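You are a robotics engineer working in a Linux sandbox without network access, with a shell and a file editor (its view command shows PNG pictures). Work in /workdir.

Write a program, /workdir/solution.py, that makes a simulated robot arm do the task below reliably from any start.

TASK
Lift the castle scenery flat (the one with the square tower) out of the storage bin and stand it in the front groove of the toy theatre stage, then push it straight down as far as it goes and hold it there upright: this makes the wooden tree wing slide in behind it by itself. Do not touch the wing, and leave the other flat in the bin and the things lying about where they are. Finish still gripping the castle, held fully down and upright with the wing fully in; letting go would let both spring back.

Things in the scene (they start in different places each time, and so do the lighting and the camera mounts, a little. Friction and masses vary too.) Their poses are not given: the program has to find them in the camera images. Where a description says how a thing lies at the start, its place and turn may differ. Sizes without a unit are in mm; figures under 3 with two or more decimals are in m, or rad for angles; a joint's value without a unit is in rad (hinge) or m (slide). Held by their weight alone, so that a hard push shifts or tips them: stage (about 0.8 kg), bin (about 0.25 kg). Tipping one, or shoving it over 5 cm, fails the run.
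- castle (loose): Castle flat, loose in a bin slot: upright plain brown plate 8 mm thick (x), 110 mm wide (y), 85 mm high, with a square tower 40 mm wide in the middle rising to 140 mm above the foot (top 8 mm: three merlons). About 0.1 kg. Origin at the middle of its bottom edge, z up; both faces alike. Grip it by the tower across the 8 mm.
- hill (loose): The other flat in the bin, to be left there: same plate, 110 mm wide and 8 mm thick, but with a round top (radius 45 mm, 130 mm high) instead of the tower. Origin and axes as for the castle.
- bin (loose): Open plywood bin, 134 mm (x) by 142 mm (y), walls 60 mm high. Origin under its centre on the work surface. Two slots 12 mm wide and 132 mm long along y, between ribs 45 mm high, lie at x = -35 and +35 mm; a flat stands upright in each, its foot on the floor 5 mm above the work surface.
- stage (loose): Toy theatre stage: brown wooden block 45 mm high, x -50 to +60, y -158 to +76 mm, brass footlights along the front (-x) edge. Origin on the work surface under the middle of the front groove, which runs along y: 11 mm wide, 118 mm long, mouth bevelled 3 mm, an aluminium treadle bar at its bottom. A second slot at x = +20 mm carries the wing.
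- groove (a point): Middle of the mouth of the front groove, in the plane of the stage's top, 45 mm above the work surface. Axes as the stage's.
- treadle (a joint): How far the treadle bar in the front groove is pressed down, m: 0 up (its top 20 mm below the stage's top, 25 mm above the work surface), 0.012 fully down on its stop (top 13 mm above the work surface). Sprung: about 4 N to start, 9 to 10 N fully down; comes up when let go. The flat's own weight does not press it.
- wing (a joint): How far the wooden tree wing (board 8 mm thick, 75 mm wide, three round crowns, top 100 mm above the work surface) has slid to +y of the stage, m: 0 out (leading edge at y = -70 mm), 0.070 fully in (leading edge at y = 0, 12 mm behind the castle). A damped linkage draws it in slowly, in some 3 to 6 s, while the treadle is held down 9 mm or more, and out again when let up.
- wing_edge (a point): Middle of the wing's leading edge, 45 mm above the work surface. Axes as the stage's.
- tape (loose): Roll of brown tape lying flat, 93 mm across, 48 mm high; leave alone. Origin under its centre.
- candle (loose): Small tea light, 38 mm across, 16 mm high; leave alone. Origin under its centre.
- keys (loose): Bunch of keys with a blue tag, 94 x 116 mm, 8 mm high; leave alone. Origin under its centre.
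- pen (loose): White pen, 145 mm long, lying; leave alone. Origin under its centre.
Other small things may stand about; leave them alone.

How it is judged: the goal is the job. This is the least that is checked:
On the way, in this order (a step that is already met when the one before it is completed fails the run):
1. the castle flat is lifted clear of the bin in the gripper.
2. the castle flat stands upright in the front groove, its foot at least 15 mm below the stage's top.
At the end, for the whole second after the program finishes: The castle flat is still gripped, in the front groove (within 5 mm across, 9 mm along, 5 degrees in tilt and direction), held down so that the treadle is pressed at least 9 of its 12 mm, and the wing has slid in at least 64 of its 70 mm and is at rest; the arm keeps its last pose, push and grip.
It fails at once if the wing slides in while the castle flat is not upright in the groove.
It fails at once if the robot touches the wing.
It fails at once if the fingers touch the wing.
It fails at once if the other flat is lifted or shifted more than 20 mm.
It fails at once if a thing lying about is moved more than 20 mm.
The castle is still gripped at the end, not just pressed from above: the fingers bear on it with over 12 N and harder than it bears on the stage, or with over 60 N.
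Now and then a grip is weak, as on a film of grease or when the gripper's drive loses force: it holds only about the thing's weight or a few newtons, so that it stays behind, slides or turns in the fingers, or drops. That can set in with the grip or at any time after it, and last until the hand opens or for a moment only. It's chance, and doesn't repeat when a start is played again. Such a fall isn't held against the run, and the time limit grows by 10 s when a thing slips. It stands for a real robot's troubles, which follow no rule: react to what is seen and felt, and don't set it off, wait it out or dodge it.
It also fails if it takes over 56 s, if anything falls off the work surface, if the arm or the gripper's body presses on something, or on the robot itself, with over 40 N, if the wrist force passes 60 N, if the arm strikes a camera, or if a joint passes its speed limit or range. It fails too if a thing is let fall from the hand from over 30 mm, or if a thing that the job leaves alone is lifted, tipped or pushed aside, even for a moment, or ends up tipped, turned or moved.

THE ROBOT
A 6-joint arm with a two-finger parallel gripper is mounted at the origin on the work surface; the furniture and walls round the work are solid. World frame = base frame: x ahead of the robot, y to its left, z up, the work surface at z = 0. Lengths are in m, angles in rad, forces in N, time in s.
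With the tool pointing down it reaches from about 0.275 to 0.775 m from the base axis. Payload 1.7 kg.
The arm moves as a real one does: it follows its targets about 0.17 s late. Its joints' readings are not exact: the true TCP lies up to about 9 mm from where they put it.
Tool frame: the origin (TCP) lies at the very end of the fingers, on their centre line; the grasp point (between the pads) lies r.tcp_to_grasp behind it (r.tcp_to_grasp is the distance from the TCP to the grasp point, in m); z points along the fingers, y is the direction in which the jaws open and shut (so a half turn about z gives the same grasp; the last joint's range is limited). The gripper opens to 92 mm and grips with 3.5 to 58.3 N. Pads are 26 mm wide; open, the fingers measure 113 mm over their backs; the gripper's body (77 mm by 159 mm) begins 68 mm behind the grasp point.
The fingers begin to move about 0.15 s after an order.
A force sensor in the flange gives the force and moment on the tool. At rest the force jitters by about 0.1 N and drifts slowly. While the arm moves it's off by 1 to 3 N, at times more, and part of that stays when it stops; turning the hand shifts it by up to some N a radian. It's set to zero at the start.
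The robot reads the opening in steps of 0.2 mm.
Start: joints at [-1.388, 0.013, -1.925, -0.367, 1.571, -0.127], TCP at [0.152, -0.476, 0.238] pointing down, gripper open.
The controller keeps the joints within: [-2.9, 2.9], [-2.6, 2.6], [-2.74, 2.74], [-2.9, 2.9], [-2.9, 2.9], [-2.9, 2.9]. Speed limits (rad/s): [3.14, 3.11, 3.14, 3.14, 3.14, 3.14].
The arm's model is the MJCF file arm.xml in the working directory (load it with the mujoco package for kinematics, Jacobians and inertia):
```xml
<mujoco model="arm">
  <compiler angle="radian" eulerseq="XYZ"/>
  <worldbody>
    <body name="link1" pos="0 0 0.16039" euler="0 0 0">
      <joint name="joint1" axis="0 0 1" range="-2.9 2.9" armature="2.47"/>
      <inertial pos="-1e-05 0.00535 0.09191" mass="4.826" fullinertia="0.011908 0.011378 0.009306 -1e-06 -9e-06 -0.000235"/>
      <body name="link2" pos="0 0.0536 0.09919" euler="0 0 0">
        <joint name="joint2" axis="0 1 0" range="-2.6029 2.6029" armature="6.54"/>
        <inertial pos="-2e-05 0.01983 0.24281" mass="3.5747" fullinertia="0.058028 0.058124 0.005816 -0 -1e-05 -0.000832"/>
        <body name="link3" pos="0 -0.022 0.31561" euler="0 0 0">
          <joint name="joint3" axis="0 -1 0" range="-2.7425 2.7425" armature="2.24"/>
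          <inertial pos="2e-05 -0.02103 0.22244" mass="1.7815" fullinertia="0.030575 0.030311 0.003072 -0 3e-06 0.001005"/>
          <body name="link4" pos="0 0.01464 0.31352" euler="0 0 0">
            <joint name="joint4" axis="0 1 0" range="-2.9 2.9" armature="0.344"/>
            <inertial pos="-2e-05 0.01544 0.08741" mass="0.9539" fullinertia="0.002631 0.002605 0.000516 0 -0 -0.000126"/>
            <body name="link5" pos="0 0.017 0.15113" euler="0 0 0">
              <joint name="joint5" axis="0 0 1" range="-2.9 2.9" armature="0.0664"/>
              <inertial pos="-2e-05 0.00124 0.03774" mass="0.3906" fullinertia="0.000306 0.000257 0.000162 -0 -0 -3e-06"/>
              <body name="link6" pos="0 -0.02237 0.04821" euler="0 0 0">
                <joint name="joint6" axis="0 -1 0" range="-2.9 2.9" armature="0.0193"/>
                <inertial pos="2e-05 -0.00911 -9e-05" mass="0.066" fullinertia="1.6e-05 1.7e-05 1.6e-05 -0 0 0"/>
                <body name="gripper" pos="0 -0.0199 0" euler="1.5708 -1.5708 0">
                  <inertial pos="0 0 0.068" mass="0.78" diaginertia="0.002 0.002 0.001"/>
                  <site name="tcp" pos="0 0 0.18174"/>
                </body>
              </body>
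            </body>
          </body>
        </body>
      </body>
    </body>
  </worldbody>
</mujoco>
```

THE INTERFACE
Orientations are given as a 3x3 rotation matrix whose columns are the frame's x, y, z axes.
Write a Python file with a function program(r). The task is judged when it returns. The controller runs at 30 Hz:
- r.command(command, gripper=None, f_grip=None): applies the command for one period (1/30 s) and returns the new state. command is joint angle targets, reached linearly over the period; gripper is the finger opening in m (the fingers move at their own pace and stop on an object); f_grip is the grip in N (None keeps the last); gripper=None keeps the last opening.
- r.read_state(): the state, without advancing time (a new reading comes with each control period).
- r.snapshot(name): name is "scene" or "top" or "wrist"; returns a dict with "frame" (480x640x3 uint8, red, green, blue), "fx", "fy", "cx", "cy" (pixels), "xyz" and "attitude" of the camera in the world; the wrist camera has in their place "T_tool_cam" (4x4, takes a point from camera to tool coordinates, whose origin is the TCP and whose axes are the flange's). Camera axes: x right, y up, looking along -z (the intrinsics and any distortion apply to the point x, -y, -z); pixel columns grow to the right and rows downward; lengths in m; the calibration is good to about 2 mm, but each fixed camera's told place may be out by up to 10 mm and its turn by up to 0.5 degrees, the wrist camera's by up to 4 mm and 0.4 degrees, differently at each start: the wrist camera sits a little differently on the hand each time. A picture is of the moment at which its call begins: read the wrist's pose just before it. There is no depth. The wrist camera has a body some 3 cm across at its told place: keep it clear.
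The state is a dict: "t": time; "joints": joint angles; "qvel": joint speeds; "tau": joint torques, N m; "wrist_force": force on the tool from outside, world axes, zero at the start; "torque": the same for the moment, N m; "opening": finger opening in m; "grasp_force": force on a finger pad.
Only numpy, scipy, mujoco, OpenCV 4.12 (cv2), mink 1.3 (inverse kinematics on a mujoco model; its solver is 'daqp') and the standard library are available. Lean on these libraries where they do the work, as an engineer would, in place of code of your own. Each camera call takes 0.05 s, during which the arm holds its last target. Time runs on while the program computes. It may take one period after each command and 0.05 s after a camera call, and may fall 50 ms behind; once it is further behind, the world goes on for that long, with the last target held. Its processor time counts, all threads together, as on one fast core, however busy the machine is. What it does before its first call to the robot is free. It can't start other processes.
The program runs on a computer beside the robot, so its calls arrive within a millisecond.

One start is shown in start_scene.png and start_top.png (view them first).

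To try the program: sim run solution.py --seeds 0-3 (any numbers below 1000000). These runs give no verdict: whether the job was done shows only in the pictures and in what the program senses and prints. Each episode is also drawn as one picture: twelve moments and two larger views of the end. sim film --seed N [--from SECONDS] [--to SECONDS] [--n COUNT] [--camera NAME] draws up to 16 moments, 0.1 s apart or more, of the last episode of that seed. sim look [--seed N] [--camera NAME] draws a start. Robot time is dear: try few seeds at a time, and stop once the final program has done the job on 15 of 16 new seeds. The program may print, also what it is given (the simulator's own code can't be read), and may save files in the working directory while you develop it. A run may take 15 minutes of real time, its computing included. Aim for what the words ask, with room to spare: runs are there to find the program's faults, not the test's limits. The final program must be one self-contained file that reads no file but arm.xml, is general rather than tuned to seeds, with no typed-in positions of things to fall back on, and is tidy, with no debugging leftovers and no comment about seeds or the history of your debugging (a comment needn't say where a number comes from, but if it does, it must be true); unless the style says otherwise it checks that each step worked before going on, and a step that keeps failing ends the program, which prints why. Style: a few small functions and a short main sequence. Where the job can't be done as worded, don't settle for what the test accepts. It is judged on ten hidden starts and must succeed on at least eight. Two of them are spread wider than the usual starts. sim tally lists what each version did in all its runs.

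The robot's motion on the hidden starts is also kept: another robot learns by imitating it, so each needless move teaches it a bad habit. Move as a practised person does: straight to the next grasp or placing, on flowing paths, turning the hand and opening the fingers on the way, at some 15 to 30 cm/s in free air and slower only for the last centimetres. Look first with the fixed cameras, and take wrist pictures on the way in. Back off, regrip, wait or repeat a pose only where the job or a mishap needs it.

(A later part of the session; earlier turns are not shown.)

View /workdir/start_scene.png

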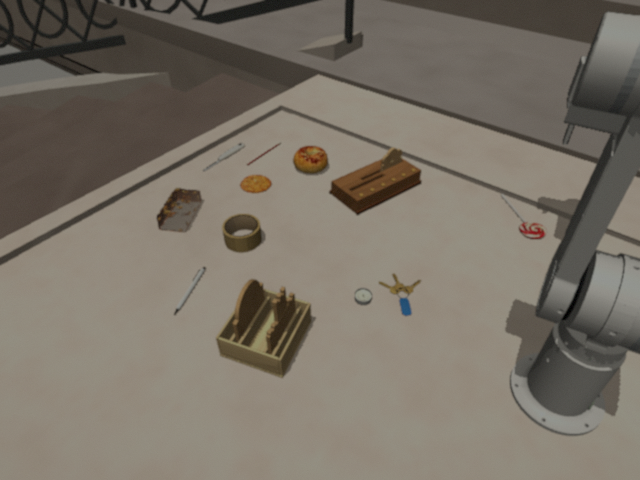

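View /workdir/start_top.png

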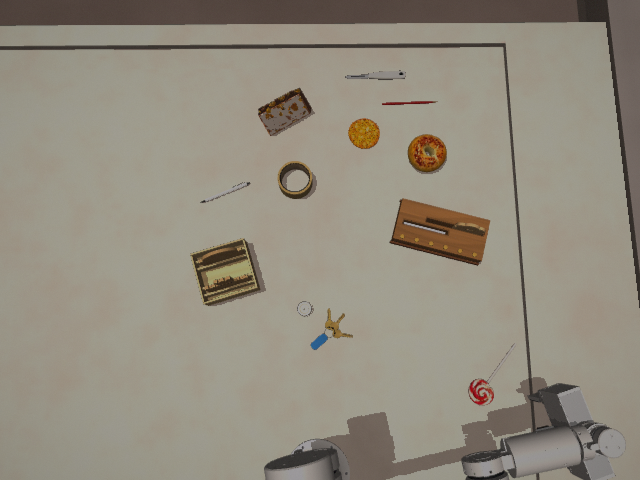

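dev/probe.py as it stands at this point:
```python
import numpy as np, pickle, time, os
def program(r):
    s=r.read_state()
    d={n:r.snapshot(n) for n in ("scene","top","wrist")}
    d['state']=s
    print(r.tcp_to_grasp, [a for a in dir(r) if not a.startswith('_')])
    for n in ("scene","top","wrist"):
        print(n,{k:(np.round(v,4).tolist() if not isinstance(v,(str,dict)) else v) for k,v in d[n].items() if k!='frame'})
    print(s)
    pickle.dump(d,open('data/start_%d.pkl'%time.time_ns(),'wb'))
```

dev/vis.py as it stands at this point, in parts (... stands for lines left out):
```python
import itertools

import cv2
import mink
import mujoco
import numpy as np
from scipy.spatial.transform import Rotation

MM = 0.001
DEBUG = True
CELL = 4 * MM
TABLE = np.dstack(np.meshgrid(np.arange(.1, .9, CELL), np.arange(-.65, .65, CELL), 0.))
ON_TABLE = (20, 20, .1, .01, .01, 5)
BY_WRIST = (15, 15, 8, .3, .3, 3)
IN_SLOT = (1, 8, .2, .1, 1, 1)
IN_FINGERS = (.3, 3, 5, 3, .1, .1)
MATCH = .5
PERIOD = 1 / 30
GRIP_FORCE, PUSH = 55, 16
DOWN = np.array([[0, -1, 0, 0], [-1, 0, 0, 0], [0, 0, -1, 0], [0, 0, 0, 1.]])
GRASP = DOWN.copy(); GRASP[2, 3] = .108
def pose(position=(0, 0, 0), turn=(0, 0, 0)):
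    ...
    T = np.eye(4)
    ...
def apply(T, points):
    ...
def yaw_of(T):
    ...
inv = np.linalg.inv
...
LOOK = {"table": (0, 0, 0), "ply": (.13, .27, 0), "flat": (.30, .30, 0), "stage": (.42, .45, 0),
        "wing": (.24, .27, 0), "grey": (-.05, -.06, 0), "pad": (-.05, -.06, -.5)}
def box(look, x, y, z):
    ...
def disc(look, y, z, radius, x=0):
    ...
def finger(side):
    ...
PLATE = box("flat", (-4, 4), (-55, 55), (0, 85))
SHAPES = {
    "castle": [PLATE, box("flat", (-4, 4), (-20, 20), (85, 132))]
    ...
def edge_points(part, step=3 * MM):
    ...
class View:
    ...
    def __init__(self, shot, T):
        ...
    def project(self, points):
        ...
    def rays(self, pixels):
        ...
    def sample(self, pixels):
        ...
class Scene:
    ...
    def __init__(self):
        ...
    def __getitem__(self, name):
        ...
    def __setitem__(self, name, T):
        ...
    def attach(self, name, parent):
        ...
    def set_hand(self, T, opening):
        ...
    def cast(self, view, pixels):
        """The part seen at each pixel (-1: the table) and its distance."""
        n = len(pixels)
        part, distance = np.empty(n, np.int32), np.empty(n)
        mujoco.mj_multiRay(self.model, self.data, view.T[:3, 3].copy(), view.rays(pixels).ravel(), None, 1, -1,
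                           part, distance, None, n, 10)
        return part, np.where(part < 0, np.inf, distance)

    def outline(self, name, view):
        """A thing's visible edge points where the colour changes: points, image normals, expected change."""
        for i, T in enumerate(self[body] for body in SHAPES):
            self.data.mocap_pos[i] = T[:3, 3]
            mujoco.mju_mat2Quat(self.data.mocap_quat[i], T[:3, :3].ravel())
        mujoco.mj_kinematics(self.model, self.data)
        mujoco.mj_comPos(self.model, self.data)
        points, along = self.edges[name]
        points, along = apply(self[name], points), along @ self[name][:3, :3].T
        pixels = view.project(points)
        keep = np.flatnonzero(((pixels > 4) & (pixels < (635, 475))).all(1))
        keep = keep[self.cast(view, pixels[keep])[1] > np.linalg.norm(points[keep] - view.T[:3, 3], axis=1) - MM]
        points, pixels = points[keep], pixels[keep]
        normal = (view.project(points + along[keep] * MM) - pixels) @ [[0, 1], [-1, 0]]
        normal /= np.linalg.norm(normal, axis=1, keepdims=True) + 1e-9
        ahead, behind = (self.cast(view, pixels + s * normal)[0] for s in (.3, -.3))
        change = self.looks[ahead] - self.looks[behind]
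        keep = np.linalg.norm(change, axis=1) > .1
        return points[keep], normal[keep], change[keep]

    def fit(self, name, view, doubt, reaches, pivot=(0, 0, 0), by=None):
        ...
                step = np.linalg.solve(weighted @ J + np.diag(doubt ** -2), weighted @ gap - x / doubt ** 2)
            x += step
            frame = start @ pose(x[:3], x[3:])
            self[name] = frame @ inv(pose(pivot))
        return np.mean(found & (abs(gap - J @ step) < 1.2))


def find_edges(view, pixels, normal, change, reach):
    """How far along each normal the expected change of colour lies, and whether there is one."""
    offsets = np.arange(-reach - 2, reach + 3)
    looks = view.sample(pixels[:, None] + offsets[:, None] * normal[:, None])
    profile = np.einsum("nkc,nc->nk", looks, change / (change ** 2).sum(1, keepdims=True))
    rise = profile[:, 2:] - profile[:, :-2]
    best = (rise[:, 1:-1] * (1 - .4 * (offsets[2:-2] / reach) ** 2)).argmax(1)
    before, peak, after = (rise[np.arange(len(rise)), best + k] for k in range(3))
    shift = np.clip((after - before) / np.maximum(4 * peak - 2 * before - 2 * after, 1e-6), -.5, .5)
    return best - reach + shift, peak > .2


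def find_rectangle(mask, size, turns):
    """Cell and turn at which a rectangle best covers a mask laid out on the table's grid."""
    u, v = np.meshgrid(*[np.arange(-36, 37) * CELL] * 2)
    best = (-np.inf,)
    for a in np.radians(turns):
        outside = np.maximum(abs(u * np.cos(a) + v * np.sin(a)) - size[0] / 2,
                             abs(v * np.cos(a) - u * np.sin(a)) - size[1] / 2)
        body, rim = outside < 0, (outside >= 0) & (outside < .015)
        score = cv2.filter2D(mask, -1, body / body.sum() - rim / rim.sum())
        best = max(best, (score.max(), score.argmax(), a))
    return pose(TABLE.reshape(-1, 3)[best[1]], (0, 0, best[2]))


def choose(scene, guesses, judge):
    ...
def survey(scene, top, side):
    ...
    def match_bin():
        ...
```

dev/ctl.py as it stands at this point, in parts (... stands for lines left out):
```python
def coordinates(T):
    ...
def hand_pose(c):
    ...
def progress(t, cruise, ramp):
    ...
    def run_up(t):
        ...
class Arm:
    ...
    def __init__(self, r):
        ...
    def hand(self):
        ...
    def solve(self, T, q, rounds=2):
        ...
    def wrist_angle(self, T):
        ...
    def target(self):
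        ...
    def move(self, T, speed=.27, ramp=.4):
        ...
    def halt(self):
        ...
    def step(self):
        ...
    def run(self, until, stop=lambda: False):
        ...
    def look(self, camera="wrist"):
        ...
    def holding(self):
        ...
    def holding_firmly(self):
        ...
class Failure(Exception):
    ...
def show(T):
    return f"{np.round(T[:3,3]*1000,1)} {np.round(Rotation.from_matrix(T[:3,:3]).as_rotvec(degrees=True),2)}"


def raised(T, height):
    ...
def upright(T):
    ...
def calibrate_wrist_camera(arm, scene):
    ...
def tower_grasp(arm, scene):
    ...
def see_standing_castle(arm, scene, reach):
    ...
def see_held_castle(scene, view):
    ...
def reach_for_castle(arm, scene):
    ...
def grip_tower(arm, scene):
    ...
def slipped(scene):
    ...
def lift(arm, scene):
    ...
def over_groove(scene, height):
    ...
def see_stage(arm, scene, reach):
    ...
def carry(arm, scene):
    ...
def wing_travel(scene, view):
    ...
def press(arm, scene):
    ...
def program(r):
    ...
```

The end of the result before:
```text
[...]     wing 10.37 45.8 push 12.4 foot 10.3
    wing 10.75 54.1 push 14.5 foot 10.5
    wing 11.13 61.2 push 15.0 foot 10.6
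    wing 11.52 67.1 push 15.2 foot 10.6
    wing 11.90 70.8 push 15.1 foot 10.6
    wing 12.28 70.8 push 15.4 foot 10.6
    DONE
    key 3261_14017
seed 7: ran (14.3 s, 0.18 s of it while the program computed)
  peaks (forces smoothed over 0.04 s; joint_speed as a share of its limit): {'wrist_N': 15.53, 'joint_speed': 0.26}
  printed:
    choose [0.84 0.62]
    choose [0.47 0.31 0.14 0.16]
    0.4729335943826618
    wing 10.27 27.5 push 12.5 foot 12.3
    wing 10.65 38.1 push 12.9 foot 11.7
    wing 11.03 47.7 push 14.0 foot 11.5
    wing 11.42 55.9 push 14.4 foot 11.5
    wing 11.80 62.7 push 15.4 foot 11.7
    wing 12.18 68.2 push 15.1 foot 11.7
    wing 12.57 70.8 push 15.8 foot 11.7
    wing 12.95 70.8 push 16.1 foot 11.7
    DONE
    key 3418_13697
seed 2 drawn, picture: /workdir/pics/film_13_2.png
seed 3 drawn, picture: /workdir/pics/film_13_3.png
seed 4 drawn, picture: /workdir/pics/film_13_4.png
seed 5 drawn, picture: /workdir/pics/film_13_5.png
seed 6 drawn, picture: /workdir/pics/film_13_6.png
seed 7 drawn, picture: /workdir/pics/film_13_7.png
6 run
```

```bash
cd /workdir; cat > dev/n.py <<'E'
import pickle,sys
for k in sys.argv[1:]:
    print(k);print('\n'.join(pickle.load(open(f'data/run_{k}.pkl','rb'))[2][:41]))
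E
python dev/n.py 3261_14017 3418_13697; for k in 3312_14053 3460_13994 3444_13668 3201_13980; do python dev/n.py $k | tail -15|head -11; done
cat > dev/v4.py <<'E'
import pickle,cv2,numpy as np,sys
rows=[]
for k,cr in (('3261_14017',((235,130),(215,160))),('3418_13697',((200,200),(210,220)))):
    pics=pickle.load(open(f'data/run_{k}.pkl','rb'))[0];o=[]
    for p,(x,y) in zip(pics,cr):
        f=p['frame'];L=np.log(cv2.GaussianBlur(f.astype('f4'),(3,3),0)+5)
        for im in (f[...,::-1],np.dstack([(L[...,1]-L[...,2])*400]+[(L[...,0]-L[...,1])*600]*2)):
            o.append(cv2.resize(im[y:y+120,x:x+120].clip(0,255).astype('u1'),None,fx=4,fy=4,interpolation=cv2.INTER_CUBIC))
    rows.append(np.hstack(o));rows.append(np.hstack([pics[i]['frame'][...,::-1] for i in (4,7,-1)]))
cv2.imwrite('pics/m.png',np.vstack(rows))
E
python dev/v4.py
```

View /workdir/pics/m.png

```text
3261_14017
0.18 stage in None 0.67 [632.6 -94.7  -0. ] [-0.   -0.   -4.91]
0.18 stage in None 0.39 [ 636.1 -177.2   -0. ] [  0.     0.   175.21]
0.18 bin in None 0.74 [682.7  99.1  -0. ] [-0.    0.   -1.79]
0.18 castle in bin 0.09 [-35.5   0.9   5. ] [-0.   -0.75  0.13]
0.18 hill in bin 0.24 [34.9  7.   5. ] [-0.   -0.12  0.4 ]
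0.18 bin in None 0.84 [670.4  97.3  -0. ] [ 0.  -0.  -1.6]
0.18 castle in bin 0.28 [-35.3  -3.7   5. ] [-0.01 -1.11  0.31]
0.18 hill in bin 0.38 [35.6 16.1  5. ] [-0.01  1.53 -0.11]
0.18 bin in None 0.77 [682.7  99.1  -0. ] [-0.    0.   -1.79]
0.18 castle in bin 0.52 [34.1  7.9  5. ] [ 0.   -1.59  0.38]
0.18 hill in bin 0.47 [-35.3  -0.2   5. ] [ 0.   -0.44  0.4 ]
0.23 bin in None 0.86 [670.4  97.3  -0. ] [ 0.  -0.  -1.6]
0.23 castle in bin 0.56 [34.9  6.2  5. ] [0.   0.14 0.35]
0.23 hill in bin 0.64 [-35.2  -5.6   5. ] [ 0.   -0.44  0.06]
0.23 bin in None 0.49 [686.9 103.2  -0. ] [-0.    0.   88.11]
0.23 castle in bin 0.02 [-35.    5.9   5. ] [-0.   -0.02 -0.02]
0.23 hill in bin 0.11 [35.1 -3.4  5. ] [0.   0.01 0.07]
0.23 bin in None 0.55 [674.4  93.7   0. ] [-0.    0.   88.59]
0.23 castle in bin 0.11 [-35.2   2.4   5. ] [ 0.    0.   -0.17]
0.23 hill in bin 0.17 [34.4  1.7  5. ] [-0.   -0.9  -0.47]
0.23 bin in None 0.50 [687.  103.2  -0. ] [-0.    0.   88.12]
0.23 castle in bin 0.13 [34.7  9.2  5. ] [-0.   -0.68 -0.06]
0.23 hill in bin 0.09 [-34.8  15.1   5. ] [-0.    0.42 -0.2 ]
0.28 bin in None 0.56 [674.4  93.7   0. ] [-0.    0.   88.59]
0.28 castle in bin 0.10 [34.8  1.5  5. ] [-0.   -0.54 -0.21]
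0.28 hill in bin 0.15 [-35.5  11.7   5. ] [-0.   -0.3  -0.79]
0.33 hand in None 0.83 [ 150.8 -476.3  240.5] [-145.51  105.86    0.09]
3.85 bin in None 0.96 [673.8 100.7   4.3] [-0.04 -0.07 -1.79]
3.85 castle in bin 0.57 [34.7 10.2  5. ] [ 0.  -0.1  0.7]
4.20 bin in None 0.94 [673.7  99.6   5.3] [-0.14  0.02 -1.82]
4.20 castle in bin 0.97 [35.3  6.5  5. ] [ 0.01 -0.43  0.37]
5.78 castle in hand 0.92 [-0.2  0.1  1.1] [-0.05  0.2  -0.  ]
6.77 stage in None 1.00 [636.4 -91.1   5.4] [-0.02  0.6  -5.05]
6.77 castle in hand 0.92 [-0.2  0.1 -0.4] [-0.07  0.23 -0.01]
7.32 stage in None 0.95 [636.8 -91.4   7. ] [-0.06  0.51 -5.13]
7.32 castle in hand 0.97 [0.  0.2 0.7] [-0.17 -0.04 -0.01]
9.27 stage in None 0.84 [637.  -91.6   7.3] [-0.08  0.41 -5.22]
9.65 stage in None 0.87 [637.1 -92.4   7.4] [-0.1   0.22 -5.21]
10.03 stage in None 0.88 [637.4 -92.6   7.4] [-0.14 -0.08 -5.22]
10.42 stage in None 0.87 [637.8 -92.5   7.5] [-0.19 -0.44 -5.26]
10.80 stage in None 0.88 [638.  -92.5   7.2] [-0.18 -0.43 -5.32]
3418_13697
0.18 stage in None 0.84 [ 628.4 -221.5   -0. ] [ -0.    -0.   -10.86]
0.18 stage in None 0.62 [ 624.8 -304.5   -0. ] [ -0.    0.  169.1]
0.18 bin in None 0.58 [520.4 182.4  -0. ] [ -0.    0.  -10.3]
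0.18 castle in bin 0.24 [-35.4   1.5   5. ] [ 0.   -0.79 -0.11]
0.18 hill in bin 0.62 [34.   2.9  5. ] [ 0.   -1.91  0.56]
0.18 bin in None 0.90 [532.  180.7  -0. ] [ 0.   -0.   -9.75]
0.18 castle in bin 0.64 [-34.6  -2.6   5. ] [ 0.   -0.99 -0.33]
0.18 hill in bin 0.39 [34.9 -1.1  5. ] [ 0.01 -0.5  -0.5 ]
0.18 bin in None 0.59 [520.4 182.4  -0. ] [ -0.     0.   -10.31]
0.18 castle in bin 0.11 [33.8  3.4  5. ] [ 0.   -2.12 -0.13]
0.23 hill in bin 0.23 [-34.9   0.4   5. ] [ 0.    0.18 -0.01]
0.23 bin in None 0.92 [532.  180.7  -0. ] [ 0.   -0.   -9.75]
0.23 castle in bin 0.37 [34.7 -1.9  5. ] [ 0.02 -0.8  -0.83]
0.23 hill in bin 0.52 [-35.2  -6.1   5. ] [ 0.   -0.65  0.37]
0.23 bin in None 0.48 [525.1 185.6   0. ] [-0.    0.   79.77]
0.23 castle in bin 0.08 [-35.6  -6.5   5. ] [-0.   -0.93 -0.17]
0.23 hill in bin 0.09 [34.5 10.2  5. ] [-0.   -0.86 -0.44]
0.23 bin in None 0.56 [535.5 176.2   0. ] [-0.   -0.   80.46]
0.23 castle in bin 0.19 [-35.5 -13.7   5. ] [-0.01 -0.15  0.14]
0.23 hill in bin 0.21 [34.4  3.7  5. ] [ 0.   -0.68 -0.99]
0.23 bin in None 0.49 [525.1 185.6   0. ] [ 0.   0.  79.8]
0.28 castle in bin 0.08 [35.   0.1  5. ] [-0.   -0.07 -0.  ]
0.28 hill in bin 0.15 [-34.1  -4.5   5. ] [ 0.    1.9  -0.13]
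0.28 bin in None 0.56 [535.5 176.2   0. ] [-0.   -0.   80.46]
0.28 castle in bin 0.20 [35.   1.6  5. ] [-0.    0.13 -0.34]
0.28 hill in bin 0.21 [-33.5  -9.7   5. ] [0.02 2.81 0.56]
0.33 hand in None 0.82 [ 153.  -475.7  238.9] [-145.56  105.8     0.08]
3.68 bin in None 0.83 [532.9 181.9   3.8] [-0.11  0.06 -9.8 ]
3.68 castle in bin 0.27 [-34.8   0.5   5. ] [-0.   -2.33  0.21]
4.03 bin in None 0.88 [533.  181.4   4.1] [ 0.17 -0.08 -9.89]
4.03 castle in bin 0.54 [-35.2   0.4   5. ] [-0.   -0.3   0.16]
5.62 castle in hand 0.57 [1.  0.2 1.3] [-0.03 -0.39 -0.  ]
7.43 stage in None 0.87 [ 629.5 -219.6    6.9] [ -0.04  -0.59 -10.99]
7.43 castle in hand 0.86 [0.4 0.3 1.8] [-0.16 -0.18 -0.02]
7.98 stage in None 0.98 [ 629.3 -219.7    5.8] [  0.02  -0.1  -10.99]
7.98 castle in hand 0.95 [1.  0.3 1.2] [-0.23 -0.34 -0.04]
9.93 stage in None 0.88 [ 629.5 -220.1    6.3] [ -0.09  -0.11 -11.05]
10.32 stage in None 0.85 [ 629.6 -220.2    6.3] [ -0.12  -0.16 -11.06]
10.70 stage in None 0.88 [ 629.6 -220.2    6.4] [ -0.14  -0.28 -11.05]
11.08 stage in None 0.88 [ 629.9 -220.3    6.4] [ -0.16  -0.41 -11.09]
11.47 stage in None 0.87 [ 630.3 -220.7    6.5] [ -0.25  -0.8  -11.11]
0.34 hand in None 0.85 [ 150.6 -473.4  237.6] [-145.34  106.11    0.08]
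4.39 bin in None 0.97 [565.2 303.4   3.7] [  0.01  -0.52 -16.75]
4.39 castle in bin 0.82 [35.2  2.3  5. ] [0.   0.27 0.22]
4.74 bin in None 0.99 [565.3 301.4   5.6] [ -0.03  -0.21 -16.74]
4.74 castle in bin 0.91 [35.4  2.9  5. ] [ 0.01 -0.17  0.31]
6.33 castle in hand 0.93 [-0.1  0.3  2.9] [-0.17  0.16 -0.01]
8.24 stage in None 0.97 [ 623.  -165.     5.3] [  0.09   0.36 -16.53]
8.24 castle in hand 0.94 [0.1 0.3 2.8] [-0.3  -0.05 -0.02]
8.79 stage in None 0.91 [ 623.2 -164.1    5.9] [  0.1    0.63 -16.51]
8.79 castle in hand 0.96 [-0.1  0.5  2.8] [-0.45 -0.07 -0.03]
10.74 stage in None 0.80 [ 623.5 -163.6    6.4] [  0.06   0.57 -16.42]
0.34 hand in None 0.83 [ 151.9 -476.2  239.2] [-145.49  105.89    0.09]
3.52 bin in None 0.98 [547.4 116.7   4.2] [ 0.02 -0.28 -8.91]
3.52 castle in bin 0.96 [35.   1.8  5. ] [ 0.   -0.29  0.08]
3.88 bin in None 0.99 [547.2 116.9   3.8] [-0.03 -0.2  -9.01]
3.88 castle in bin 0.96 [35.1  1.5  5. ] [ 0.01 -0.38  0.28]
5.46 castle in hand 0.97 [ 0.5 -0.1 -1.9] [ 0.01 -0.03 -0.02]
6.71 stage in None 0.94 [ 550.9 -153.5    5.4] [-0.11  0.53  3.22]
6.71 castle in hand 0.91 [ 0.1 -0.  -1.6] [-0.06 -0.07 -0.03]
7.26 stage in None 0.93 [ 550.9 -153.8    6.3] [-0.21  0.45  3.11]
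7.26 castle in hand 0.96 [ 0.7  0.  -1.8] [-0.12 -0.36 -0.03]
9.21 stage in None 0.80 [ 551.2 -154.     6.4] [-0.27  0.35  2.96]
0.33 hand in None 0.34 [ 153.5 -482.1  232.9] [-145.51  105.87    0.09]
3.42 bin in None 0.81 [538.8 110.3   1. ] [ -0.11  -0.04 -12.32]
3.42 castle in bin 0.49 [-35.7   0.6   5. ] [ 0.01 -0.24  0.97]
3.80 bin in None 0.95 [538.9 109.7   1.6] [  0.04  -0.19 -12.37]
3.80 castle in bin 0.63 [-35.7   1.4   5. ] [ 0.01 -0.02  0.46]
5.35 castle in hand 0.71 [ 1.1  0.1 -1.2] [-0.01 -0.65 -0.02]
6.57 stage in None 0.82 [708.4 -77.9   7.2] [ -0.16  -0.59 -16.59]
6.57 castle in hand 0.95 [0.6 0.2 0.8] [-0.09 -0.28 -0.04]
7.12 stage in None 1.00 [709.2 -77.9   3.3] [ -0.06  -0.63 -16.61]
7.12 castle in hand 0.96 [ 1.3  0.  -1.8] [-0.07 -0.58 -0.04]
9.07 stage in None 0.93 [710.8 -78.6   3.8] [ -0.14  -0.79 -16.75]
0.34 hand in None 0.88 [ 151.9 -478.9  236.3] [-145.4   106.02    0.08]
3.96 bin in None 0.94 [393.4 266.    2. ] [ -0.04  -0.57 -11.8 ]
3.96 castle in bin 0.89 [34.9  5.8  5. ] [-0.03  0.27 -0.19]
4.31 bin in None 0.88 [393.5 264.8   3.1] [ -0.12  -0.46 -11.72]
4.31 castle in bin 0.97 [35.   6.1  5. ] [-0.01 -0.03  0.07]
5.89 castle in hand 0.80 [0.  0.2 0.1] [-0.05 -0.23  0.01]
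8.01 stage in None 0.90 [ 652.  -183.     7.5] [-0.12 -1.04 -8.83]
8.01 castle in hand 0.93 [-0.3  0.3  1.6] [-0.2  -0.08  0.  ]
8.53 stage in None 0.96 [ 651.9 -183.6    6. ] [-0.07 -0.07 -8.9 ]
8.53 castle in hand 0.74 [ 0.3  0.1 -0.5] [-0.19 -0.39  0.01]
10.47 stage in None 0.95 [ 652.5 -183.4    6.8] [-0.27 -0.11 -8.97]
```

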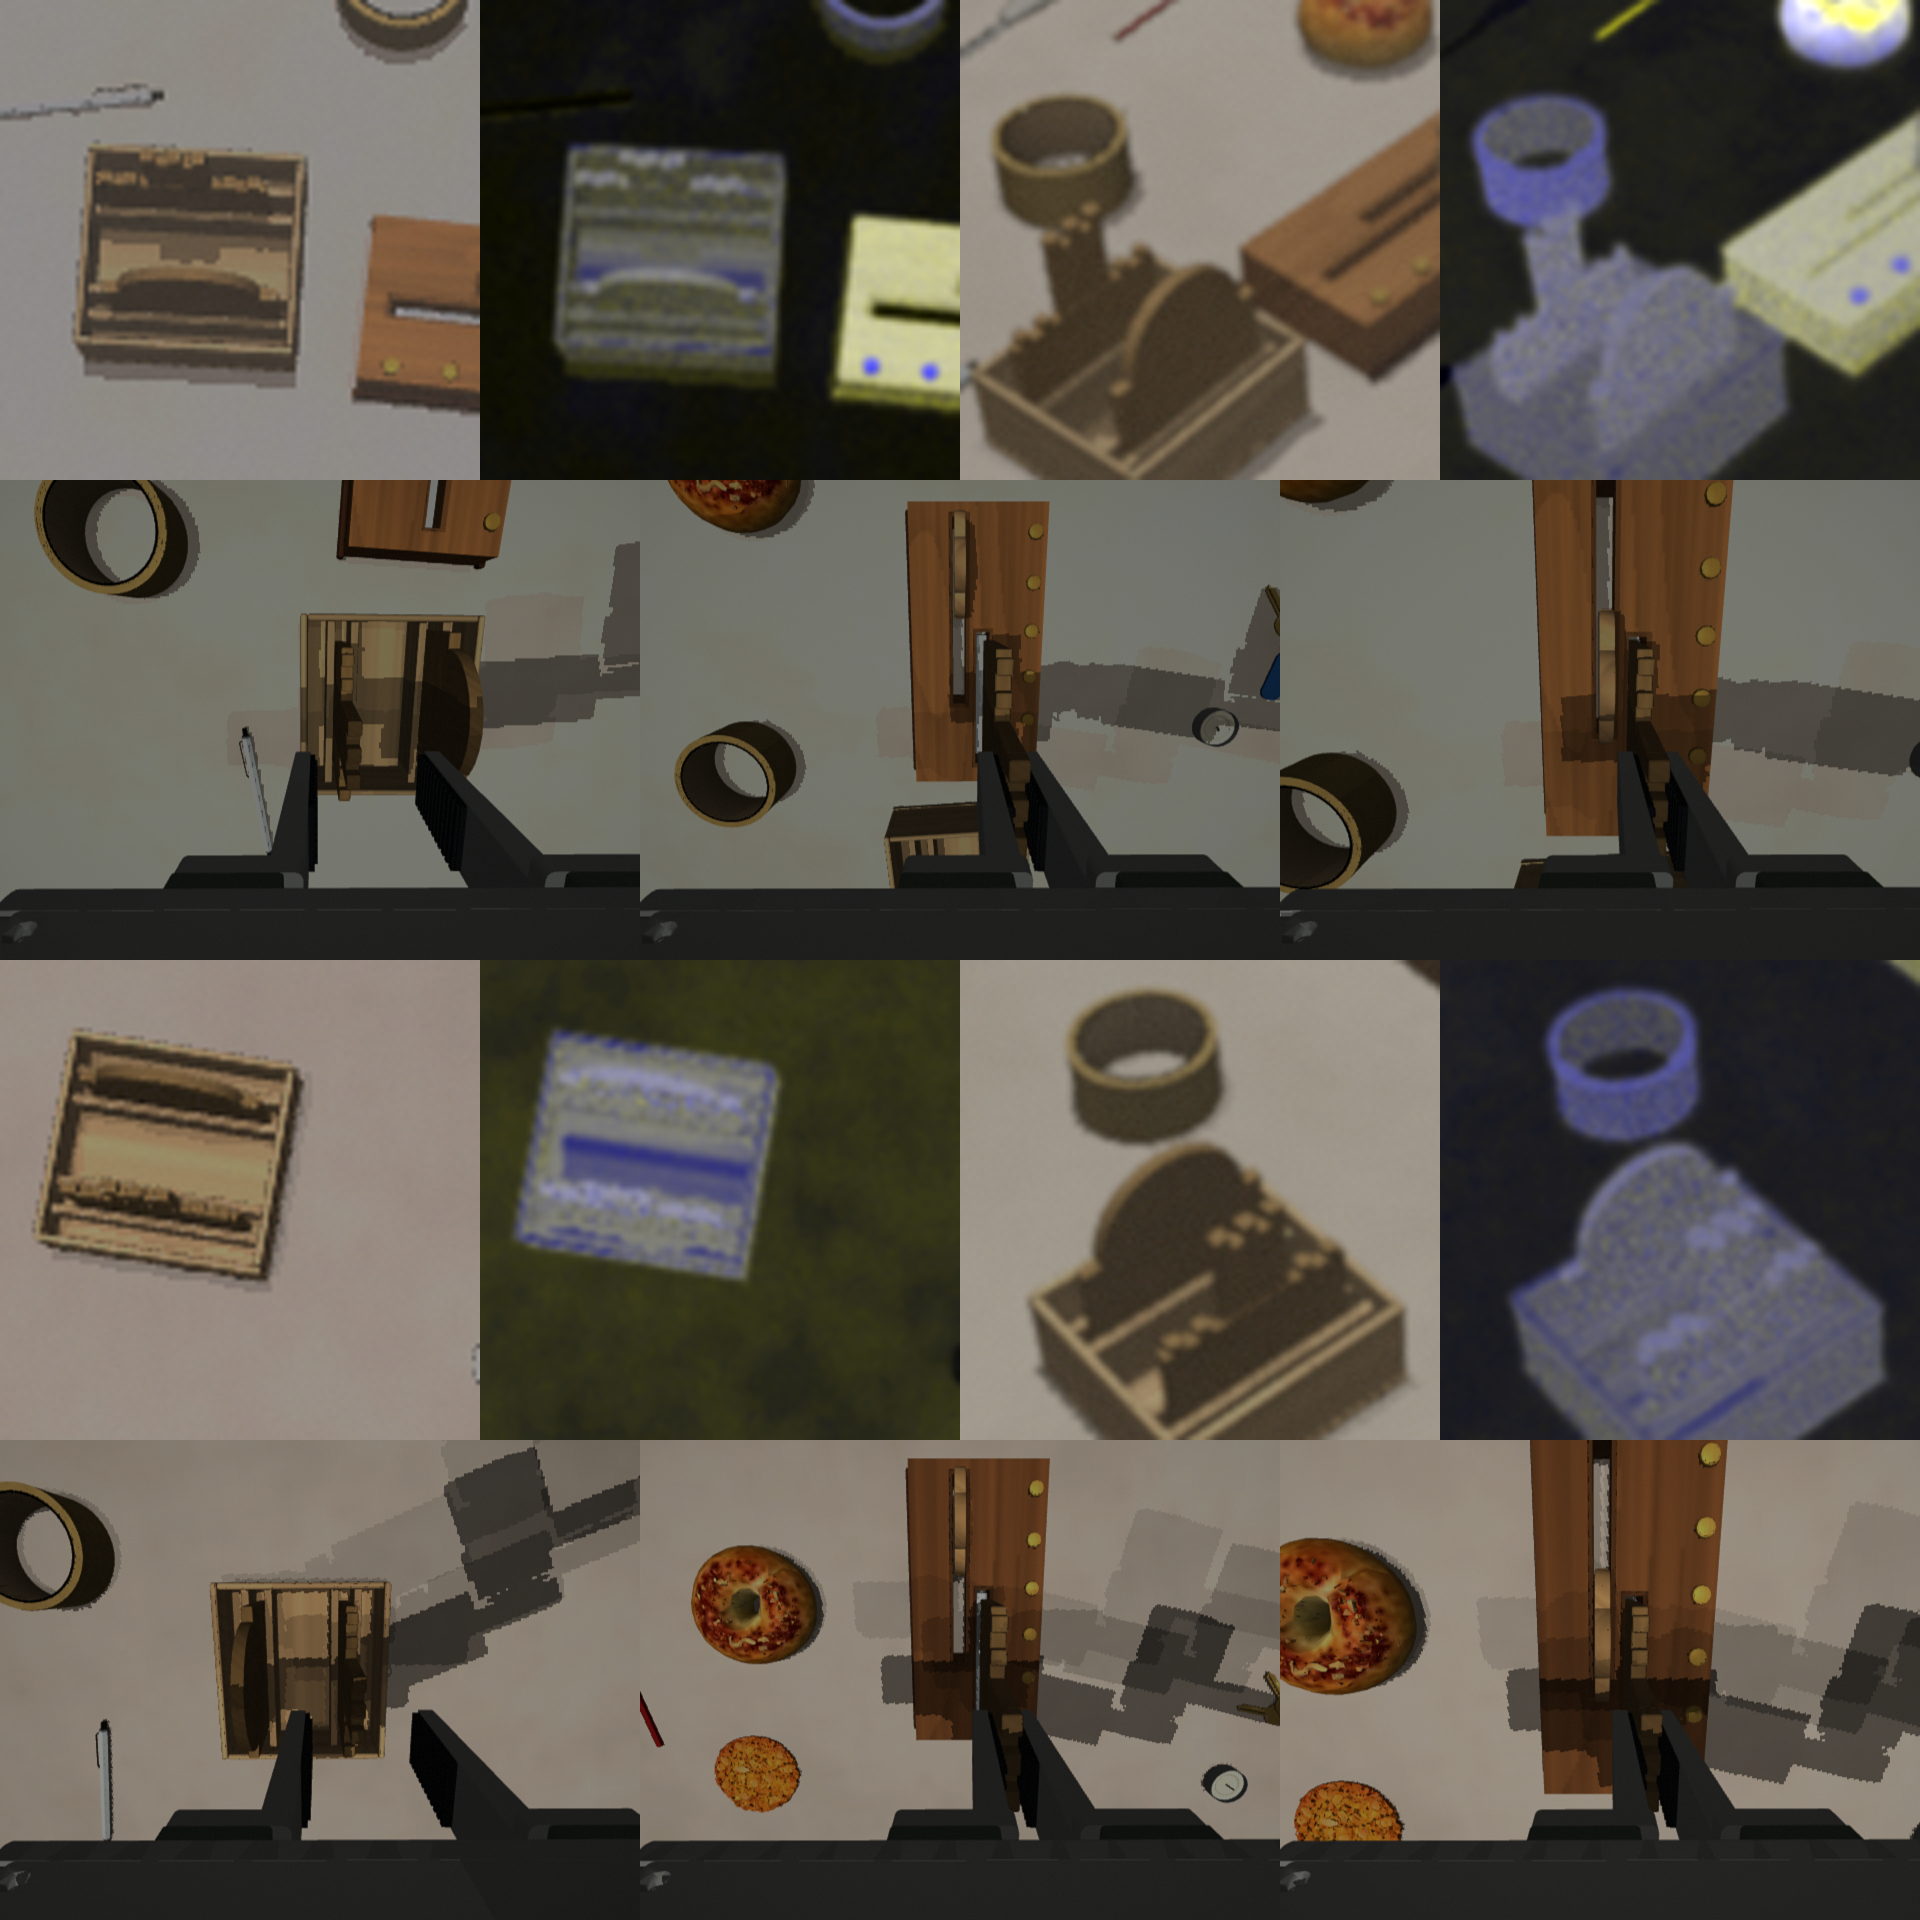

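```bash
cd /workdir; cat > dev/probe.py <<'E'
import pickle
def program(r):
    s=r.read_state()
    p=[dict(r.snapshot(n),name=n,state=s,tag=n) for n in ("top","scene","wrist")]
    key='%.0f_%.0f'%(p[0]['xyz'][0]*1e4,p[0]['xyz'][2]*1e4);print(key)
    pickle.dump((p,[],[]),open('data/probe_%s.pkl'%key,'wb'))
E
sim run dev/probe.py --seeds 20-43 | grep -E '^    [0-9]' | tr -d '\n'; echo
python - <<'E'
s=open('dev/vis.py').read()
s=s.replace('''        part, distance = np.empty(n, np.int32), np.empty(n)
''','''        part, distance, facing = np.empty(n, np.int32), np.empty(n), np.zeros((n, 3))
''').replace('''part, distance, None, n, 10)
        return part, np.where(part < 0, np.inf, distance)''','''part, distance, facing.ravel(), n, 10)
        looks = self.looks[part, :3]
        looks[:, 2] -= self.looks[part, 3] * (1 - np.clip(facing[:, 2], 0, 1))
        return looks, np.where(part < 0, np.inf, distance)''').replace('''        change = self.looks[ahead] - self.looks[behind]
''','''        change = ahead - behind
        change[np.linalg.norm(change[:, :2], axis=1) > .22, 2] = 0
''')
i=s.index('LOOK = ');j=s.index('def box')
s=s[:i]+'''LOOK = {"table": (0, 0, 0, 0), "ply": (.15, .27, 0, .2), "flat": (.26, .30, 0, .2), "stage": (.42, .45, 0, 0),
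        "wing": (.24, .27, 0, 0), "grey": (-.05, -.06, 0, 0), "pad": (-.05, -.06, -.45, 0)}


'''+s[j:]
i=s.index('def find_edges');j=s.index('def find_rectangle')
s=s[:i]+'''def find_edges(view, pixels, normal, change, reach):
    """How far along each normal the expected change of colour lies, and whether there is one.

    The points first vote for a common shift; each then takes its best edge near that."""
    offsets = np.arange(-reach - 2, reach + 3)
    looks = view.sample(pixels[:, None] + offsets[:, None] * normal[:, None])
    profile = np.einsum("nkc,nc->nk", looks, change / (change ** 2).sum(1, keepdims=True))
    rise, rows = profile[:, 2:] - profile[:, :-2], np.arange(len(pixels))
    strength = np.tanh(2 * rise[:, 1:-1])
    shifts = np.array([s for s in itertools.product(np.linspace(-reach, reach, 21), repeat=2) if np.hypot(*s) <= reach])
    places = np.rint(normal @ shifts.T).astype(int)
    votes = maximum_filter1d(strength, 1 + reach // 8 * 2)[rows[:, None], places + reach].sum(0)
    near = np.exp(-((offsets[2:-2] - places[:, [votes.argmax()]]) / (3 + reach / 4)) ** 2)
    crest = (rise[:, 1:-1] >= rise[:, 2:]) & (rise[:, 1:-1] >= rise[:, :-2])
    best = (strength * near * crest).argmax(1)
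    before, peak, after = (rise[rows, best + k] for k in range(3))
    fraction = (after - before) / np.maximum(4 * peak - 2 * before - 2 * after, 1e-6)
    return best - reach + np.clip(fraction, -.5, .5), (peak > .2) & crest[rows, best]


'''+s[j:]
s=s.replace('from scipy.spatial','from scipy.ndimage import maximum_filter1d\nfrom scipy.spatial')
open('dev/vis.py','w').write(s)
E
cat > dev/off.py <<'E'
import sys,pickle,glob,time,numpy as np
src=open('dev/vis.py').read()+open('dev/ctl.py').read() if len(sys.argv)<2 or sys.argv[1]!='sol' else open('solution.py').read()
exec(src);np.set_printoptions(suppress=True,linewidth=200)
def show(T):return f"{np.round(T[:3,3]*1000,1)} {np.round(Rotation.from_matrix(T[:3,:3]).as_rotvec(degrees=True),2)}"
class Fake:
    def __init__(s,p):s.p=p;s.i=0
    def read_state(s):return s.p[s.i]['state']
    def snapshot(s,n):return s.p[s.i]
def load(f):
    p=pickle.load(open(f,'rb'))[0];r=Fake(p);arm=Arm(r)
    def look(i):r.i=i;return arm.look(p[i]['name'])
    return p,r,arm,look
if __name__=='__main__':
  for f in sorted(glob.glob('data/run*')+glob.glob('data/probe*')):
    p,r,arm,look=load(f);sc=arm.scene;print(f)
    t=time.process_time();survey(sc,look(0),look(1));t=time.process_time()-t
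    q=sc.fit("hand", look(2), (3, 3, 3, .01, .01, .3), (20, 6, 3), by=("left", "right"));arm.mount=inv(sc["hand"]) @ arm.hand()
    print('  hand %.2f'%q,show(arm.mount),'t %.2f'%t)
    if 'run' in f and len(p)<20 and p[-1]['name']=='wrist':
        for i,R in((3,35),(4,8)):
            v=look(i);t=time.process_time();a=sc.fit('bin',v,BY_WRIST,(R,6,3));b=sc.fit('castle',v,IN_SLOT,(12,4,3));print('  %.2f %.2f'%(a,b),show(sc['bin']),show(sc.local['castle']),'%.3f'%(time.process_time()-t))
        sc.attach('castle','hand');sc.local['castle']=inv(GRASP)
        for i,R in((5,0),(6,35),(7,8)):
            v=look(i);a=sc.fit('stage',v,BY_WRIST,(R,6,3)) if R else 0;b=see_held_castle(sc,v);print('  %.2f %.2f'%(a,b),show(sc['stage']),show(sc.local['castle']@GRASP))
E
python dev/off.py | awk '/^data/{printf "\n"} /^choose|^data|hand/{printf "%s ",$0; if(/hand/)printf "\n"; next} {print}' | grep .
```

```text
    3503_14004    3426_14110    3434_14085    3264_14004    3404_13779    3244_13908    3190_13908    3337_14090    3131_13757    3452_13846    3075_13914    3166_13987    3379_13966    3446_13978    3405_13845    3386_13917    3151_13886    3508_13970    3275_13721    3320_13958    3127_13632    3212_13860    3172_13891    3468_13997
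data/probe_3075_13914.pkl choose [0.87 0.61] choose [0.48 0.73 0.19 0.21]   hand 0.79 [ 2.  -0.4 -2.3] [-0.   -0.    0.22] t 0.43 
data/probe_3127_13632.pkl choose [0.78 0.38] choose [0.47 0.78 0.23 0.2 ]   hand 0.84 [ 0.6  2.3 -3.2] [-0.    0.    0.19] t 0.47 
data/probe_3131_13757.pkl choose [0.98 0.66] choose [0.8  0.43 0.21 0.17]   hand 0.87 [-1.8  1.4 -1.5] [-0.   -0.    0.07] t 0.47 
data/probe_3151_13886.pkl choose [0.75 0.56] choose [0.75 0.4  0.13 0.18]   hand 0.84 [-0.5 -1.9 -2.1] [-0.   -0.    0.14] t 0.48 
data/probe_3166_13987.pkl choose [0.8  0.56] choose [0.76 0.42 0.19 0.23]   hand 0.91 [-2.  -3.2  0.8] [-0.   -0.   -0.08] t 0.49 
data/probe_3172_13891.pkl choose [0.64 0.51] choose [0.5  0.82 0.18 0.12]   hand 0.90 [ 0.2  1.3 -0.1] [-0.   -0.    0.15] t 0.50 
data/probe_3190_13908.pkl choose [0.78 0.54] choose [0.75 0.48 0.23 0.18]   hand 0.83 [3.3 0.4 0.7] [-0.   -0.   -0.04] t 0.42 
data/probe_3212_13860.pkl choose [0.74 0.47] choose [0.83 0.45 0.24 0.22]   hand 0.85 [-2.  -0.3  3.1] [-0.    0.    0.07] t 0.49 
data/probe_3244_13908.pkl choose [0.59 0.34] choose [0.45 0.75 0.1  0.11]   hand 0.74 [ 1.8  2.2 -0.3] [-0.   -0.    0.16] t 0.40 
data/probe_3264_14004.pkl choose [0.99 0.69] choose [0.73 0.42 0.19 0.19]   hand 0.80 [ 1.1 -0.7  2.9] [-0.    0.    0.07] t 0.48 
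data/probe_3275_13721.pkl choose [0.81 0.61] choose [0.76 0.4  0.18 0.17]   hand 0.81 [ 1.9 -1.   0.5] [-0.   -0.    0.01] t 0.47 
data/probe_3320_13958.pkl choose [0.91 0.64] choose [0.51 0.84 0.23 0.19]   hand 0.84 [-1.5 -2.1 -0.2] [-0.    0.    0.15] t 0.48 
data/probe_3337_14090.pkl choose [0.89 0.58] choose [0.79 0.61 0.21 0.23]   hand 0.87 [-0.3 -2.7 -1.1] [-0.   -0.    0.12] t 0.49 
data/probe_3379_13966.pkl choose [0.99 0.66] choose [0.56 0.85 0.24 0.18]   hand 0.82 [-0.1  0.2  1.4] [-0.   -0.    0.01] t 0.46 
data/probe_3386_13917.pkl choose [0.8  0.52] choose [0.42 0.7  0.16 0.11]   hand 0.82 [ 2.3 -1.2 -2.9] [-0.   -0.    0.17] t 0.33 
data/probe_3404_13779.pkl choose [0.6  0.58] choose [0.55 0.88 0.25 0.2 ]   hand 0.85 [-3.2  2.6 -1.4] [-0.   -0.    0.21] t 0.31 
data/probe_3405_13845.pkl choose [0.64 0.66] choose [0.42 0.68 0.21 0.23]   hand 0.84 [2.3 1.2 0.6] [-0.   -0.    0.11] t 0.46 
data/probe_3426_14110.pkl choose [0.89 0.58] choose [0.51 0.8  0.2  0.21]   hand 0.83 [-1.4 -0.5  1. ] [-0.   -0.    0.13] t 0.42 
data/probe_3434_14085.pkl choose [0.8  0.56] choose [0.83 0.46 0.14 0.13]   hand 0.82 [ 1.2 -0.9 -1.3] [-0.   -0.    0.19] t 0.46 
data/probe_3446_13978.pkl choose [0.94 0.63] choose [0.85 0.45 0.21 0.18]   hand 0.81 [-3.5 -0.5 -1.2] [-0.   -0.    0.11] t 0.46 
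data/probe_3452_13846.pkl choose [0.79 0.38] choose [0.82 0.49 0.19 0.11]   hand 0.81 [ 2.  -0.8  1.6] [-0.   -0.    0.24] t 0.40 
data/probe_3468_13997.pkl choose [0.9  0.59] choose [0.52 0.79 0.25 0.25]   hand 0.87 [-2.7 -0.3  0.9] [-0.   -0.   -0.02] t 0.50 
data/probe_3503_14004.pkl choose [0.92 0.65] choose [0.43 0.63 0.18 0.14]   hand 0.83 [-0.3 -0.6  1.3] [-0.    0.    0.13] t 0.50 
data/probe_3508_13970.pkl choose [0.79 0.56] choose [0.43 0.73 0.15 0.17]   hand 0.87 [ 1.   0.6 -2.4] [-0.   -0.    0.08] t 0.51 
data/run_3201_13980.pkl choose [0.85 0.44] choose [0.59 0.81 0.27 0.24]   hand 0.88 [-2.7 -1.3 -1.6] [-0.   -0.    0.06] t 0.33 
  0.79 0.85 [393.5 265.9   3.1] [  0.82  -0.35 -11.84] [34.5  6.8  5. ] [-0.08  0.1  -0.18] 0.025
  0.70 0.90 [394.9 265.1   4.7] [  0.66  -0.82 -12.51] [33.5  6.7  5. ] [-0.1   0.38  0.64] 0.020
  0.00 0.92 [ 643.9 -185.7   -0. ] [-0.   -0.   -8.98] [0.2 0.2 0.3] [-0.11 -0.23  0.02]
  0.89 0.87 [ 651.9 -183.     7.5] [-0.12 -1.02 -8.86] [-0.1  0.3  1.3] [-0.23 -0.15  0.02]
  0.96 0.89 [ 651.9 -183.6    6. ] [-0.07 -0.05 -8.91] [ 0.7 -0.  -1.3] [-0.13 -0.51  0.04]
data/run_3261_14017.pkl choose [0.66 0.35] choose [0.3  0.68 0.1  0.11]   hand 0.81 [ 0.1 -1.6  2.5] [-0.    0.    0.19] t 0.47 
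  0.76 0.97 [675.2 100.4   5.4] [ 0.58 -0.95 -2.18] [34.7  6.9  5. ] [-0.02  0.08  0.87] 0.045
  0.73 0.92 [676.1  99.2   6.8] [-0.06 -1.74 -2.39] [33.8  6.3  4.9] [0.02 0.95 1.14] 0.039
  0.00 0.90 [632.6 -94.6  -0. ] [-0.  -0.  -4.9] [ 0.5 -0.  -0.8] [-0.   -0.09 -0.03]
  1.00 0.90 [636.4 -91.1   5.4] [-0.02  0.6  -5.06] [0.1 0.1 0.6] [-0.05  0.03 -0.02]
  0.95 0.91 [636.8 -91.4   7. ] [-0.06  0.51 -5.14] [ 0.5  0.1 -0.6] [-0.14 -0.28 -0.05]
data/run_3312_14053.pkl choose [1.   0.72] choose [0.49 0.76 0.24 0.21]   hand 0.85 [ 3.  -0.9 -0.4] [-0.   -0.   -0.01] t 0.51 
  0.78 0.76 [565.3 303.3   4.4] [  0.52  -0.19 -16.75] [35.2  2.5  5. ] [-0.02 -0.34  0.12] 0.054
  0.76 0.85 [566.3 301.5   5. ] [  0.17  -1.25 -16.97] [34.7  2.7  4.9] [-0.02  0.73  0.34] 0.047
  0.00 0.90 [ 628.4 -162.    -0. ] [ -0.    -0.   -16.46] [0.6 0.2 1.5] [-0.18 -0.18 -0.01]
  0.97 0.88 [ 623.  -165.     5.3] [  0.08   0.37 -16.55] [0.7 0.2 1.4] [-0.3  -0.3  -0.02]
  0.91 0.88 [ 623.2 -164.1    5.9] [  0.1    0.64 -16.52] [0.6 0.3 1.4] [-0.47 -0.38 -0.02]
data/run_3414_13719.pkl choose [0.8  0.53] choose [0.8  0.51 0.13 0.19]   hand 0.83 [1.4 2.3 0.3] [-0.    0.    0.19] t 0.48 
data/run_3418_13697.pkl choose [0.83 0.61] choose [0.78 0.48 0.17 0.24]   hand 0.82 [0.1 0.7 1. ] [-0.    0.    0.23] t 0.50 
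  0.74 0.80 [532.9 181.8   4.9] [ 0.86 -0.   -9.81] [-35.    0.4   5. ] [-0.04 -0.47 -0.08] 0.042
  0.73 0.89 [532.5 181.6   5. ] [ 0.72  0.45 -9.81] [-34.7   0.3   5. ] [-0.03 -0.85 -0.11] 0.040
  0.00 0.88 [ 628.4 -221.6   -0. ] [ -0.    -0.   -10.85] [1.3 0.1 0.5] [-0.11 -0.35 -0.01]
  0.87 0.90 [ 629.5 -219.6    6.9] [ -0.04  -0.58 -10.99] [ 1.6  0.  -0.1] [-0.23 -0.76 -0.03]
  0.98 0.93 [ 629.3 -219.7    5.8] [  0.02  -0.1  -10.99] [ 1.7  0.1 -0.4] [-0.31 -0.68 -0.05]
data/run_3444_13668.pkl choose [0.95 0.46] choose [0.81 0.56 0.18 0.24]   hand 0.90 [-1.1 -0.4 -3.1] [-0.   -0.    0.15] t 0.46 
  0.74 0.87 [539.2 111.1   5.2] [  0.41   0.11 -12.48] [-34.6   1.    5. ] [ 0.   -0.8   0.36] 0.046
  0.86 0.90 [538.8 110.9   5.7] [  0.34   0.49 -12.47] [-34.3   1.    4.9] [ 0.06 -1.09  0.34] 0.040
  0.00 0.92 [694.3 -73.5  -0. ] [  0.    -0.   -17.24] [-0.4  0.  -1.1] [-0.02 -0.05  0.  ]
  0.82 0.88 [708.9 -77.1  10.3] [ -0.16  -0.58 -16.74] [-0.4  0.1 -1.3] [-0.05 -0.36 -0.03]
  1.00 0.94 [709.9 -77.    6.4] [ -0.06  -0.63 -16.76] [ 0.1 -0.1 -2.5] [-0.02 -0.44 -0.01]
data/run_3460_13994.pkl choose [0.83 0.62] choose [0.48 0.81 0.14 0.16]   hand 0.83 [-0.1 -0.5  1.2] [-0.    0.    0.15] t 0.47 
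  0.57 0.77 [548.1 116.5   3.6] [-0.17  0.07 -9.32] [34.4  1.6  5. ] [ 0.01 -0.8   0.61] 0.040
  0.63 0.65 [547.4 116.8   3.9] [-0.24 -0.14 -9.07] [35.1  1.   5. ] [ 0.03 -0.56  0.29] 0.041
  0.00 0.79 [ 546.6 -164.8   -0. ] [-0.   -0.    3.47] [ 0.7 -0.  -1.6] [ 0.   -0.04 -0.01]
  0.94 0.77 [ 550.9 -153.5    5.4] [-0.11  0.53  3.22] [ 0.5  0.  -1.5] [-0.05 -0.31 -0.02]
  0.93 0.83 [ 550.9 -153.8    6.4] [-0.21  0.45  3.11] [ 0.8  0.  -1.7] [-0.12 -0.39 -0.02]
data/run_3466_13796.pkl choose [0.8  0.57] choose [0.46 0.8  0.12 0.14]   hand 0.78 [ 2.2 -1.7  0.4] [-0.    0.    0.21] t 0.47
```

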